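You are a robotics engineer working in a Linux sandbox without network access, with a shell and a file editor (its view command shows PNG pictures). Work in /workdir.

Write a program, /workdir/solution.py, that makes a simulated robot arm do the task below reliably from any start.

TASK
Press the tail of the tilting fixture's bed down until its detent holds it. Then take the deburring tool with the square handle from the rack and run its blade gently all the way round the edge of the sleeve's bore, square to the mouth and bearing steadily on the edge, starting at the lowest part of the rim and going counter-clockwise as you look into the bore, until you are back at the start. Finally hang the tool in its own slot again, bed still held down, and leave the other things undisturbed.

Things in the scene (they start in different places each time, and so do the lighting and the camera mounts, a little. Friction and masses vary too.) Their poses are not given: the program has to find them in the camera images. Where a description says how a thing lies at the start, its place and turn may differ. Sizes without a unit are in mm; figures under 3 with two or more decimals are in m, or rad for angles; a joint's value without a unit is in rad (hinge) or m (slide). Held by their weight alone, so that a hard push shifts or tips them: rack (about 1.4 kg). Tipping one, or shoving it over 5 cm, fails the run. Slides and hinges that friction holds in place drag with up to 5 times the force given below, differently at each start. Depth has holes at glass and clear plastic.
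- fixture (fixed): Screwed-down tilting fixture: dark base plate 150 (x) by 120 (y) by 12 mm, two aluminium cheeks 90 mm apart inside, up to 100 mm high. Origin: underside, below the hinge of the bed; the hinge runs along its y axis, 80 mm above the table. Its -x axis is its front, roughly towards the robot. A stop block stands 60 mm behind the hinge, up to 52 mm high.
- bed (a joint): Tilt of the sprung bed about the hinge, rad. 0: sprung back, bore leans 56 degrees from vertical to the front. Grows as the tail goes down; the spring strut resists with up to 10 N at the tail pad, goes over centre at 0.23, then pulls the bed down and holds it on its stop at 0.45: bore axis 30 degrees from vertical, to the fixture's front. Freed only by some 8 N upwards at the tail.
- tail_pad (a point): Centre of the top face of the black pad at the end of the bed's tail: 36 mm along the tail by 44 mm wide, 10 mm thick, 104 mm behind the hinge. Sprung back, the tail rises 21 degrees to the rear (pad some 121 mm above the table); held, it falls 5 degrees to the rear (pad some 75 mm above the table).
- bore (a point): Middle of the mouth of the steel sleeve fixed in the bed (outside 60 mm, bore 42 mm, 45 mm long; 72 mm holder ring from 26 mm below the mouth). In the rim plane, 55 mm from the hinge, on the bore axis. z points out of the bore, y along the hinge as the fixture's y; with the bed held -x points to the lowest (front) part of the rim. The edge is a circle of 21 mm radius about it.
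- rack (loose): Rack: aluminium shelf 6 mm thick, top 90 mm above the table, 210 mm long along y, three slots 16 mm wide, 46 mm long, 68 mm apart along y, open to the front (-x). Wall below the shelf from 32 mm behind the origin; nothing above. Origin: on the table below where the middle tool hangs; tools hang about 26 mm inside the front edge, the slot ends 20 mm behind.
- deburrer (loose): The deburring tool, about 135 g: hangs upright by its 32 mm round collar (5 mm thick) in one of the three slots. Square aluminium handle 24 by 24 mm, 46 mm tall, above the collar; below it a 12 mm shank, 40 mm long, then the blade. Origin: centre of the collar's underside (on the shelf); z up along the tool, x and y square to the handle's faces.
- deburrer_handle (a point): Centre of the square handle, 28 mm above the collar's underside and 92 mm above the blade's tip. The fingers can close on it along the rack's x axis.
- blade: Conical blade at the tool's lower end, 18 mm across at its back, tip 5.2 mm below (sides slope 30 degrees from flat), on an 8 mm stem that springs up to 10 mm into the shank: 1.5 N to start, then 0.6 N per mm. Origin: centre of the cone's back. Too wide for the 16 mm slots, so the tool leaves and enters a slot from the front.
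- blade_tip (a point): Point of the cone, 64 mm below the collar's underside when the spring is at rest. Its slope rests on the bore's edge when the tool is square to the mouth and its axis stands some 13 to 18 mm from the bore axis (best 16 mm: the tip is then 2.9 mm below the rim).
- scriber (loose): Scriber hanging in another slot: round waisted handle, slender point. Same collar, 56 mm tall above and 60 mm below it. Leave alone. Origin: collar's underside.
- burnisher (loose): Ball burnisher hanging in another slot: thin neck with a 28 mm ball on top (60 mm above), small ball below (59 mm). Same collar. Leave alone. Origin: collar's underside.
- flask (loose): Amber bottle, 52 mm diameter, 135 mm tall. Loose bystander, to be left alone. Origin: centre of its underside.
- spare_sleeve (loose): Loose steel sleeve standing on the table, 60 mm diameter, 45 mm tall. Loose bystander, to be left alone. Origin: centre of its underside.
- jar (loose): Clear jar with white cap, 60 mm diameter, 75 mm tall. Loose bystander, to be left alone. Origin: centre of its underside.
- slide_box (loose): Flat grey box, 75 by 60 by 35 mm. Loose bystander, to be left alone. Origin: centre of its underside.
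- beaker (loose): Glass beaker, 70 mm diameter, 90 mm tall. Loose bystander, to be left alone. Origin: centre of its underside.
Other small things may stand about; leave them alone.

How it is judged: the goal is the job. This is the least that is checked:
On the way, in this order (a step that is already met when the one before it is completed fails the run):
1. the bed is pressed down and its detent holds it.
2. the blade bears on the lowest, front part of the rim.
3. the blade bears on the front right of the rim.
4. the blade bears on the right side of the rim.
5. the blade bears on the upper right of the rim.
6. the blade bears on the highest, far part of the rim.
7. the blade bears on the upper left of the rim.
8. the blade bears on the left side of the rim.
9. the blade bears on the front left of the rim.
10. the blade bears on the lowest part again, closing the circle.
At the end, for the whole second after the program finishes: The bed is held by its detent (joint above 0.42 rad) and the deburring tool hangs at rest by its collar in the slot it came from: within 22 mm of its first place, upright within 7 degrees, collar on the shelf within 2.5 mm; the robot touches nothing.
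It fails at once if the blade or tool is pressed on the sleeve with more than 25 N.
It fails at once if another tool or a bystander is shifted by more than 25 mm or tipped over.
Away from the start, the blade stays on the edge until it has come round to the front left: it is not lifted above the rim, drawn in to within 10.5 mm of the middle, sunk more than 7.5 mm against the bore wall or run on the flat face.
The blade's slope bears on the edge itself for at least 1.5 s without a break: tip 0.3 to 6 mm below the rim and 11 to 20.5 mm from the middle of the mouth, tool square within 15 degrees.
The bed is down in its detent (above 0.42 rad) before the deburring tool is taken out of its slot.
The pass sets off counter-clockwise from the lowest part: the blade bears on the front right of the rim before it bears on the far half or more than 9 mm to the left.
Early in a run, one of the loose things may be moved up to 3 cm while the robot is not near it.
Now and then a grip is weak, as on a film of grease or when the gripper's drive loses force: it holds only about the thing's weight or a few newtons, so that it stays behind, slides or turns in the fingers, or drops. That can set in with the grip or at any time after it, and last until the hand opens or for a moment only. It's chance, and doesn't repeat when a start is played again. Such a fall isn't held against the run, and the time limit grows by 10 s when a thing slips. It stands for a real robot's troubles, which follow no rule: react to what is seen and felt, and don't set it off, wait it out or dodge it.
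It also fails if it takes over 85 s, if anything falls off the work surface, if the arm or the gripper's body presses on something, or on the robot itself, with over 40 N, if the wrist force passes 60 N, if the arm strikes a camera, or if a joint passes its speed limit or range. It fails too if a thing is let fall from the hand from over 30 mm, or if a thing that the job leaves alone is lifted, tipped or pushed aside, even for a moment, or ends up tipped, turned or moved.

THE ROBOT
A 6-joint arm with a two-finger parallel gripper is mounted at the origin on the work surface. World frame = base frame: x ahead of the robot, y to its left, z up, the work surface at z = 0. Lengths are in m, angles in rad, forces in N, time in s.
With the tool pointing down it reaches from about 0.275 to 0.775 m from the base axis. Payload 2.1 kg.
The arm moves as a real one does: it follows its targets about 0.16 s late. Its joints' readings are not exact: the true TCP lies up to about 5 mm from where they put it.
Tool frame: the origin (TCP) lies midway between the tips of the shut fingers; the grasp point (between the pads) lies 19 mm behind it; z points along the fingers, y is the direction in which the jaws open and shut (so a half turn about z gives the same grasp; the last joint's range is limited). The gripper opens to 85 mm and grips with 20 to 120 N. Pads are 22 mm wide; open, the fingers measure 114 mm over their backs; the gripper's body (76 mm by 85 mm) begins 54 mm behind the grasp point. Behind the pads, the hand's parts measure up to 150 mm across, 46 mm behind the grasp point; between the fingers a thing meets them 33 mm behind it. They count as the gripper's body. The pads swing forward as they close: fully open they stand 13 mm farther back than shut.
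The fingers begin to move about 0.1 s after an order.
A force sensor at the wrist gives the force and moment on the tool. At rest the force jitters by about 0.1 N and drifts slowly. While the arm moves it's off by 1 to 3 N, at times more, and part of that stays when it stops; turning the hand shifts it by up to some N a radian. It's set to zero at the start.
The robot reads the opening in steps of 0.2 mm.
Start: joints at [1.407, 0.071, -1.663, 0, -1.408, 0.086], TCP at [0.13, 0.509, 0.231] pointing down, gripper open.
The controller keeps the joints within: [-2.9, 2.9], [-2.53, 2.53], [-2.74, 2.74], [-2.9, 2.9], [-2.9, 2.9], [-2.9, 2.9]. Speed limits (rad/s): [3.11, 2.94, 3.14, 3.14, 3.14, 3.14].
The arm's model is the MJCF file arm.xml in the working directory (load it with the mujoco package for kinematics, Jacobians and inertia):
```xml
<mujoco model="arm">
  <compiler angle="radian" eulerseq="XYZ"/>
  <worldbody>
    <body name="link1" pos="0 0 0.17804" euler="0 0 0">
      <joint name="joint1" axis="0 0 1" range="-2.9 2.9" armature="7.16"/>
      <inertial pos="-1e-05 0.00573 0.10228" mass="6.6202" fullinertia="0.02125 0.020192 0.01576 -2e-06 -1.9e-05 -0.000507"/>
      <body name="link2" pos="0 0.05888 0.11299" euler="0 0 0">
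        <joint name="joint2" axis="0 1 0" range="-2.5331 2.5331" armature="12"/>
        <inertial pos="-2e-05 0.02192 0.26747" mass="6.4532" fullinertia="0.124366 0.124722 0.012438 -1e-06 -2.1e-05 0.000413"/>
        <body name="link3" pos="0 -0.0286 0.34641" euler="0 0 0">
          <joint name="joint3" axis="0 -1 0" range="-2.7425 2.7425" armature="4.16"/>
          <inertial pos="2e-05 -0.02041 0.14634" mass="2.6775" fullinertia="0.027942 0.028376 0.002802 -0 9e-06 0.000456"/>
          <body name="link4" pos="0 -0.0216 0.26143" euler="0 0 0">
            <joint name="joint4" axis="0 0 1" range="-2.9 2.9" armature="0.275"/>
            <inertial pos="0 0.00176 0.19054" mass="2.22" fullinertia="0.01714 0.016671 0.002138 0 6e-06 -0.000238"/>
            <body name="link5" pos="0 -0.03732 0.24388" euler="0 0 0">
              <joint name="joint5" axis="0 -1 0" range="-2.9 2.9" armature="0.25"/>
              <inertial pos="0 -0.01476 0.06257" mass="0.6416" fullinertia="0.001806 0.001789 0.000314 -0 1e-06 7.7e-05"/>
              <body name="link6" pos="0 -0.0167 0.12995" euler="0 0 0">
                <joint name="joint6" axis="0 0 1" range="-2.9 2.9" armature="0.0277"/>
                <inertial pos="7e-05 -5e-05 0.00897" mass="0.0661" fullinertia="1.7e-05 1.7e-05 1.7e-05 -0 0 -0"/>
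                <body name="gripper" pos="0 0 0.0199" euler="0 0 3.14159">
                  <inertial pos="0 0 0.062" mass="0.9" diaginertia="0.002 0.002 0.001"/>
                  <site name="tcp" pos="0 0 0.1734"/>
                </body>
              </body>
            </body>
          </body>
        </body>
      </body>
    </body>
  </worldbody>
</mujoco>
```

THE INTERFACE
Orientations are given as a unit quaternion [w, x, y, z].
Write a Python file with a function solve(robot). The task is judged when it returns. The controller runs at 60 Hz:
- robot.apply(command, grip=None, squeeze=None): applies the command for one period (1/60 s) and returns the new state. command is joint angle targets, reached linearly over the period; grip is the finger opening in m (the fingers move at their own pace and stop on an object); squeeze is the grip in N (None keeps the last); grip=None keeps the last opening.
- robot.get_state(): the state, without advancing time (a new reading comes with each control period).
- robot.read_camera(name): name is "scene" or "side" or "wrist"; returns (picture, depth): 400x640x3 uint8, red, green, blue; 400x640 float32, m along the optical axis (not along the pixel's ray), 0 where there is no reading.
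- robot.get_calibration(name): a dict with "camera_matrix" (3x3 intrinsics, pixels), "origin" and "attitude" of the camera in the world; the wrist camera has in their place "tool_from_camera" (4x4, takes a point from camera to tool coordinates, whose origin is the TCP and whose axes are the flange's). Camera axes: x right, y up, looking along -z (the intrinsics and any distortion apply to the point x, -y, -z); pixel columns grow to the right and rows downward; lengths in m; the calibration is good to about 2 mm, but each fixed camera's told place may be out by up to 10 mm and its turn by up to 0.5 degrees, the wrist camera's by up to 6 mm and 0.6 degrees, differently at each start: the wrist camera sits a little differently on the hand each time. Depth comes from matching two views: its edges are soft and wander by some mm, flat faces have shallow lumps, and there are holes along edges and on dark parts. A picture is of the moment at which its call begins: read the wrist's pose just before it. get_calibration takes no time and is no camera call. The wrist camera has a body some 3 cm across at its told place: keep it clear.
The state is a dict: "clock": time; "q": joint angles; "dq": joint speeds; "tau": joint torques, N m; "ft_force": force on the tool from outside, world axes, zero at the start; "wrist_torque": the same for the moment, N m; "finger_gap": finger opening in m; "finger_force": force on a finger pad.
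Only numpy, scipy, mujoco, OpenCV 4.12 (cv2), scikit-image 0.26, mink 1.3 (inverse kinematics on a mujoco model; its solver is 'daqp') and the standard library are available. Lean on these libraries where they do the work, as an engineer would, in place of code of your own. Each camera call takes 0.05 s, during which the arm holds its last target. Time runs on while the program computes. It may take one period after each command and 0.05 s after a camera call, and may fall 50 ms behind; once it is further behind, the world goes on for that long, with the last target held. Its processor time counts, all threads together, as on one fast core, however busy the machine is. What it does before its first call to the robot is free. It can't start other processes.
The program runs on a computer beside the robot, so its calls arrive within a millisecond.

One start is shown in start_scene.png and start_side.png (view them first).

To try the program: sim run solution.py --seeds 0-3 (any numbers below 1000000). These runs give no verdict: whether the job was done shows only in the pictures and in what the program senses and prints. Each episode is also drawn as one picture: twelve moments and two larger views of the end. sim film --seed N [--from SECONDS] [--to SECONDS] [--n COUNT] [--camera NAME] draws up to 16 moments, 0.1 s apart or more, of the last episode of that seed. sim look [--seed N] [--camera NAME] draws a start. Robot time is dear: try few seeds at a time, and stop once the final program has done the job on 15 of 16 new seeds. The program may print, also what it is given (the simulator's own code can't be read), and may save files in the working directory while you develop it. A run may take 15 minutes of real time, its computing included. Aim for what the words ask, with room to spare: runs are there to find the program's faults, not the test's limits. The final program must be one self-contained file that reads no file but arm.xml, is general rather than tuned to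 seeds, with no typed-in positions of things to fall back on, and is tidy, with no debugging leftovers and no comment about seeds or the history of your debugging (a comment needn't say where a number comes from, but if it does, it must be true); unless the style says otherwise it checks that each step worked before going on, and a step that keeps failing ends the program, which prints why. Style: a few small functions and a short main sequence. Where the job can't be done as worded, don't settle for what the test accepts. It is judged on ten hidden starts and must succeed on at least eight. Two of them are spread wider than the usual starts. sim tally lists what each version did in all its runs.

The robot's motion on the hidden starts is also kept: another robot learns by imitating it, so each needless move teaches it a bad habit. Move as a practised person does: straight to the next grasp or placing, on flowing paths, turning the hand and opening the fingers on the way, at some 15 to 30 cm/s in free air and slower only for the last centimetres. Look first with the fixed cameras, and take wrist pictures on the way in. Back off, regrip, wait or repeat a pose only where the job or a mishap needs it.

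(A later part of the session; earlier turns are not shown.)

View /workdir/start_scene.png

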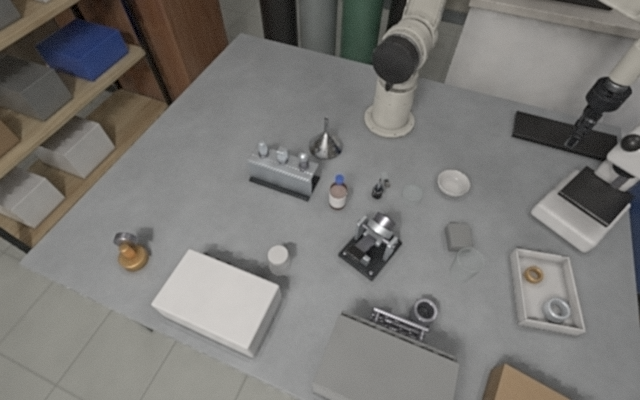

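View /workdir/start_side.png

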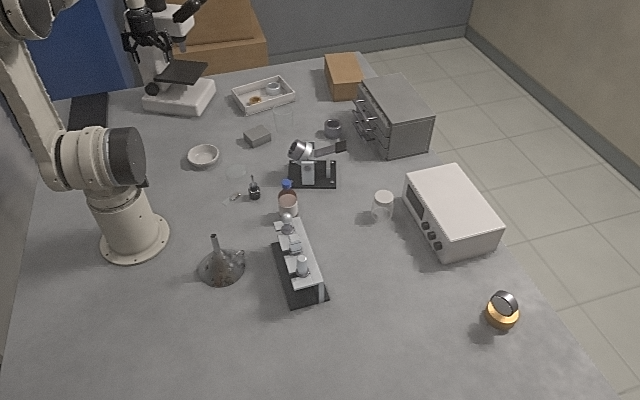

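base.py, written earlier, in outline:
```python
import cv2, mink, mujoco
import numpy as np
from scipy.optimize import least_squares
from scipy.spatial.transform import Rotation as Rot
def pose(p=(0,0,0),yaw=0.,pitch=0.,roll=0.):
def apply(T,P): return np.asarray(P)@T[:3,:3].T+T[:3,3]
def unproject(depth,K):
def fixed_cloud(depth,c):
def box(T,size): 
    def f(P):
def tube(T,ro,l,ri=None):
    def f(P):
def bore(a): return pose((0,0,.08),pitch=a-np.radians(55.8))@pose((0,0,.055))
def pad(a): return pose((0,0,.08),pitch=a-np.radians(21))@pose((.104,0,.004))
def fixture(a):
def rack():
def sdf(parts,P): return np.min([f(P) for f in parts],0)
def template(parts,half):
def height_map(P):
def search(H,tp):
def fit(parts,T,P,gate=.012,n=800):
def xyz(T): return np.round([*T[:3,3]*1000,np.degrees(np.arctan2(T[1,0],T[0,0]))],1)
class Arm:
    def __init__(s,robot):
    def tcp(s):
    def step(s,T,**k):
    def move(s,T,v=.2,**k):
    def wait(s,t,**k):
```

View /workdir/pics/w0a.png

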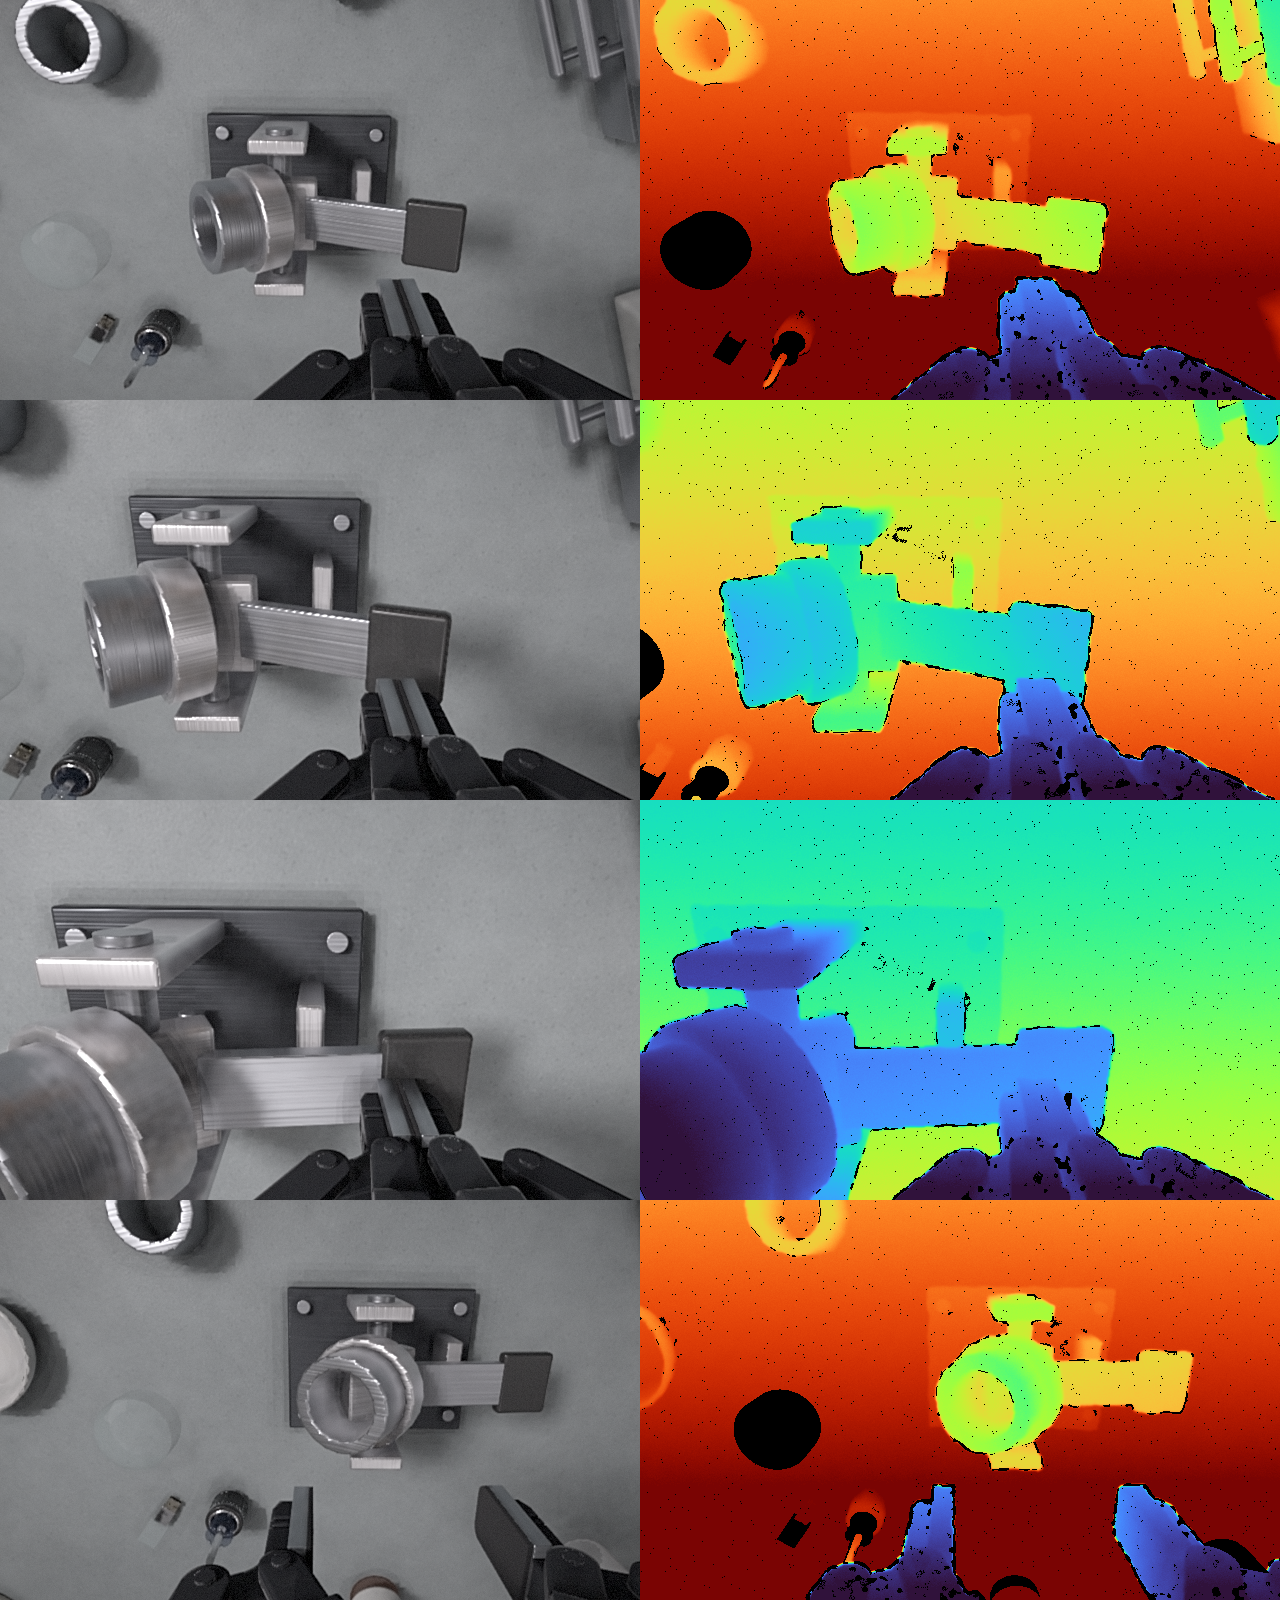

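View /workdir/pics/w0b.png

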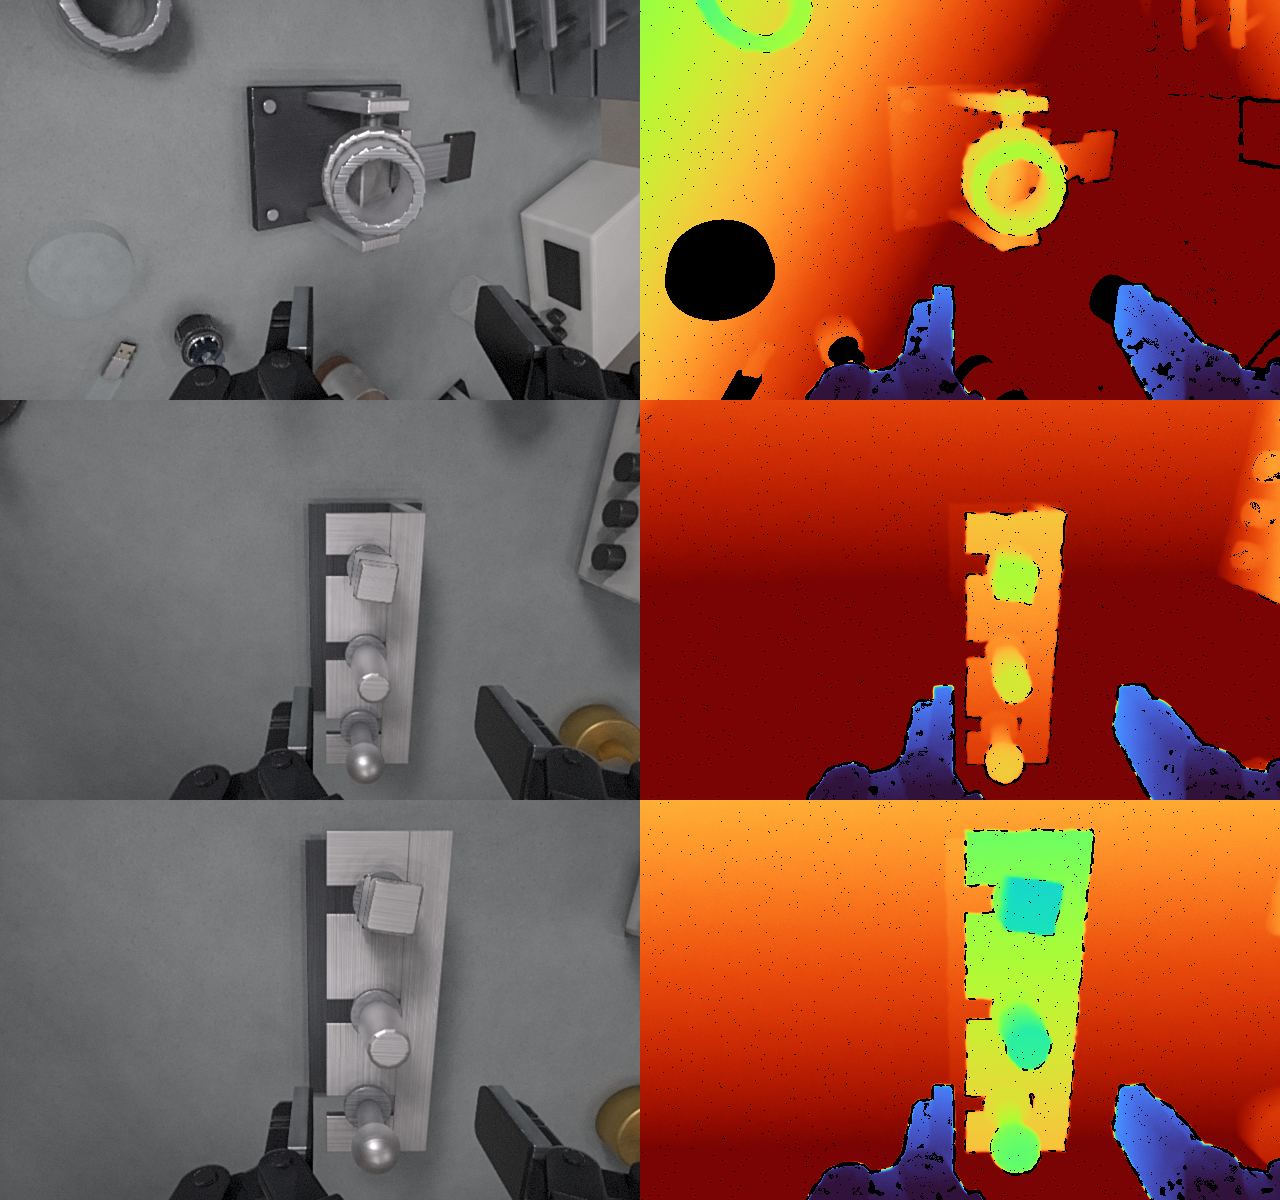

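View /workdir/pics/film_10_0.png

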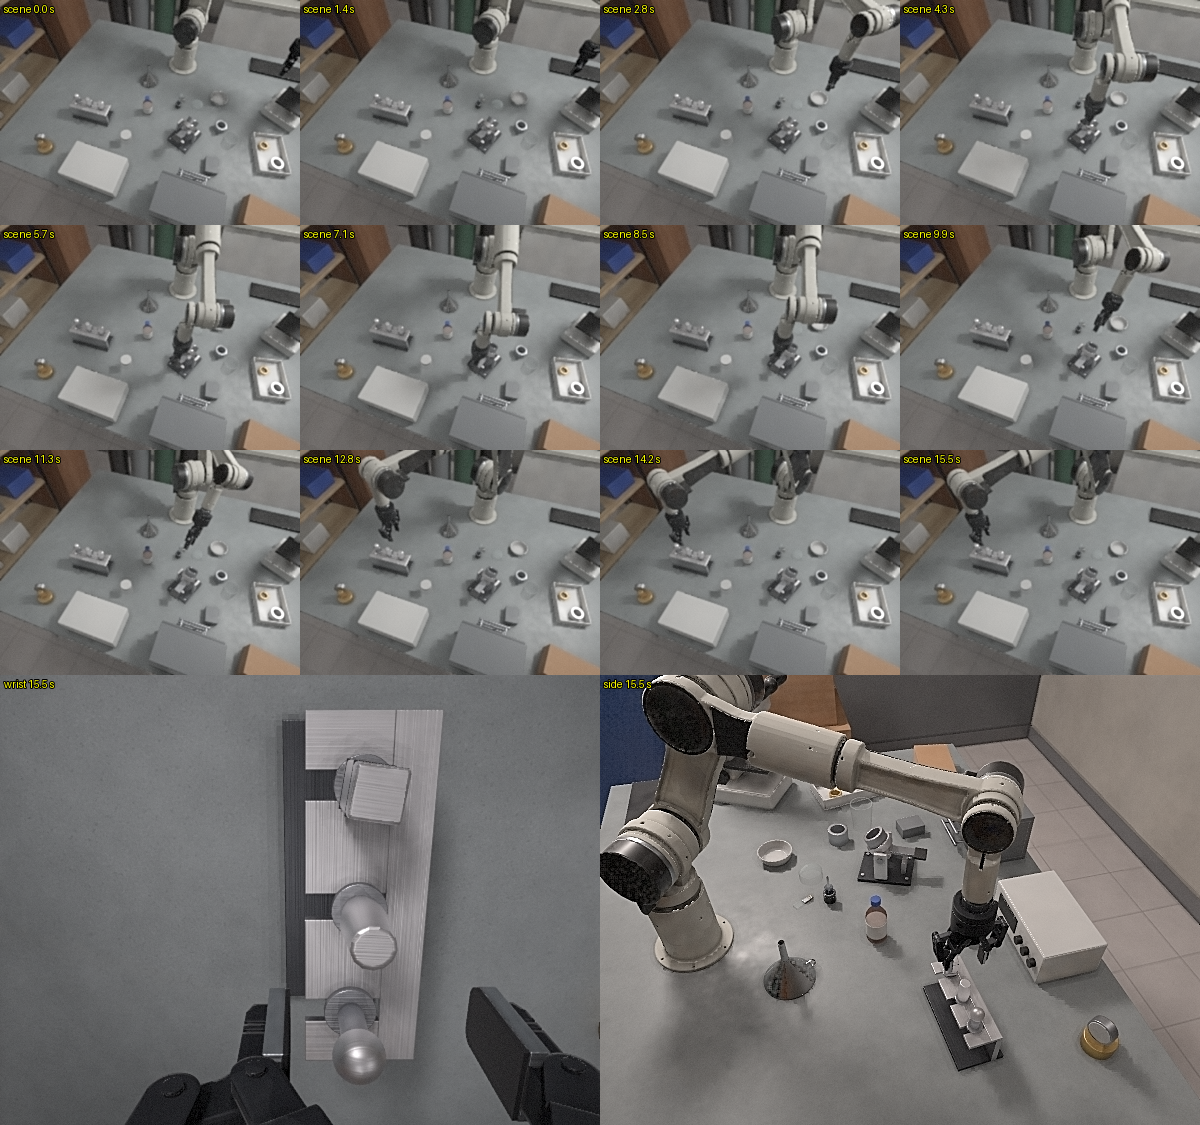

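```bash
cd /workdir; cat > t4.py <<'E'
from base import *
import pickle,glob
np.set_printoptions(precision=2,suppress=True,linewidth=200)
def ortho(P,i,j,k,c,half,res,lo,hi,sg=1):
    n=int(2*half/res);im=np.zeros((n,n,3),np.uint8);P=P[np.argsort(sg*P[:,k])]
    a=((P[:,i]-c[0]+half)/res).astype(int);b=((c[1]+half-P[:,j])/res).astype(int);m=(a>=0)&(a<n)&(b>=0)&(b<n)
    for g in np.arange(-.3,.3,.01):
        col=(110,110,110) if abs(g)<1e-6 else (45,45,45)
        cv2.line(im,(int((g-c[0]+half)/res),0),(int((g-c[0]+half)/res),n),col);cv2.line(im,(0,int((c[1]+half-g)/res)),(n,int((c[1]+half-g)/res)),col)
    im[b[m],a[m]]=cv2.applyColorMap(np.clip((P[m,k]-lo)/(hi-lo)*255,0,255).astype(np.uint8)[:,None],cv2.COLORMAP_TURBO)[:,0]
    return im
def toolcloud(d,c): return apply(c['tool_from_camera'],unproject(d,c['camera_matrix'])[d>0])
if __name__=='__main__':
  rows=[];fr=[]
  for k,f in enumerate(sorted(glob.glob('d/ex1*'))):
    o=pickle.load(open(f,'rb'));V=o['v'];print(V['f0']['cal']['tool_from_camera'][:3,3]*1e3)
    for n,v in V.items():
        Q=toolcloud(v['d'],v['cal']);P=apply(v['T'],Q)
        S=P[abs(P[:,2])<.012][::10];A=np.c_[S[:,:2]-S[:,:2].mean(0),np.ones(len(S))];pl=np.linalg.lstsq(A,S[:,2],rcond=None)[0]
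        for tol in (.004,.002):
            m=abs(A@pl-S[:,2])<tol;pl=np.linalg.lstsq(A[m],S[m,2],rcond=None)[0]
        if n=='start': continue
        parts=rack()[:1] if n[0]=='r' else fixture(0 if n in('f0m','f0','f1') else .45)
        T=fit(parts,o['R' if n[0]=='r' else 'F'],P,n=3000)
        print(n,xyz(T),'table',pl*1e3,np.std((A@pl-S[:,2])[m])*1e3)
        L=apply(inv(T),P);L=L[(abs(L[:,1])<.11)&(abs(L[:,0])<.13)&(L[:,2]>.004)&(L[:,2]<.16)]
        if k==0 and n in('f0','f3','r1'): rows.append(np.hstack([ortho(L,0,1,2,(.02,0),.125,.0005,0,.15),ortho(L,0,2,1,(.02,.08),.125,.0005,-.06,.06),ortho(L,1,2,0,(0,.08),.125,.0005,-.06,.06)]))
        if n in('f0','r0'):
            Q=Q[Q[:,2]<.02]
            fr.append(np.hstack([ortho(Q,1,2,0,(0,-.03),.06,.0003,-.02,.03),ortho(Q,0,2,1,(0,-.03),.06,.0003,-.05,.05),ortho(Q[Q[:,2]>-.035],1,0,2,(0,0),.06,.0003,-.04,0)]))
  cv2.imwrite('pics/a.png',np.vstack(rows));cv2.imwrite('pics/b.png',np.vstack(fr))
E
python t4.py
```

View /workdir/pics/a.png

View /workdir/pics/b.png

```text
[  81.94  -25.14 -143.49]
f0m [521.2 142.7  12.2 -22.2] table [-5.57  1.37  5.73] 0.7466655746255249
f0 [521.3 142.6  12.2 -22.3] table [-5.47  1.35  5.74] 0.7400198826830058
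f1 [518.1 148.8   9.3 -26.6] table [-5.57  1.2   5.37] 0.702932880104663
f2 [514.4 145.2   8.8 -21.8] table [-5.74  1.03  4.91] 0.6577486346406093
f3 [523.6 143.4  18.3 -20.8] table [-5.57  1.54  5.72] 0.7435488202509433
f4 [513.1 146.9   5.  -21.6] table [-7.73  0.71  5.46] 0.7557167220488544
r0 [ 558.2 -377.2   11.3    3.6] table [-5.75 -5.9   6.2 ] 0.7671315656602737
r1 [ 558.  -378.2   10.9    3.7] table [-5.87 -6.2   5.94] 0.728332729088139
[  81.94  -25.14 -143.49]
f0m [529.8 192.6   4.9  21.1] table [ 2.34 -3.02  4.25] 0.7467500732273034
f0 [529.7 192.4   4.9  21.1] table [ 2.31 -3.23  4.23] 0.7516439065701603
f1 [529.7 192.3   4.8  20.9] table [ 2.4  -3.37  4.06] 0.7031027810558482
f2 [529.3 192.4   7.7  20.7] table [ 2.16 -3.54  3.86] 0.6645601089203997
f3 [531.4 193.4   4.3  20.7] table [ 2.38 -3.27  4.29] 0.7440173858151046
f4 [530.8 193.3   2.2  20.9] table [ 3.13 -5.85  2.5 ] 0.7644885546818012
r0 [ 549.1 -263.1    4.3   -6.5] table [ 0.06 -4.85  4.4 ] 0.7721324986453623
r1 [ 548.9 -263.     4.    -6.5] table [-0.05 -5.22  4.3 ] 0.7298960438007857
```

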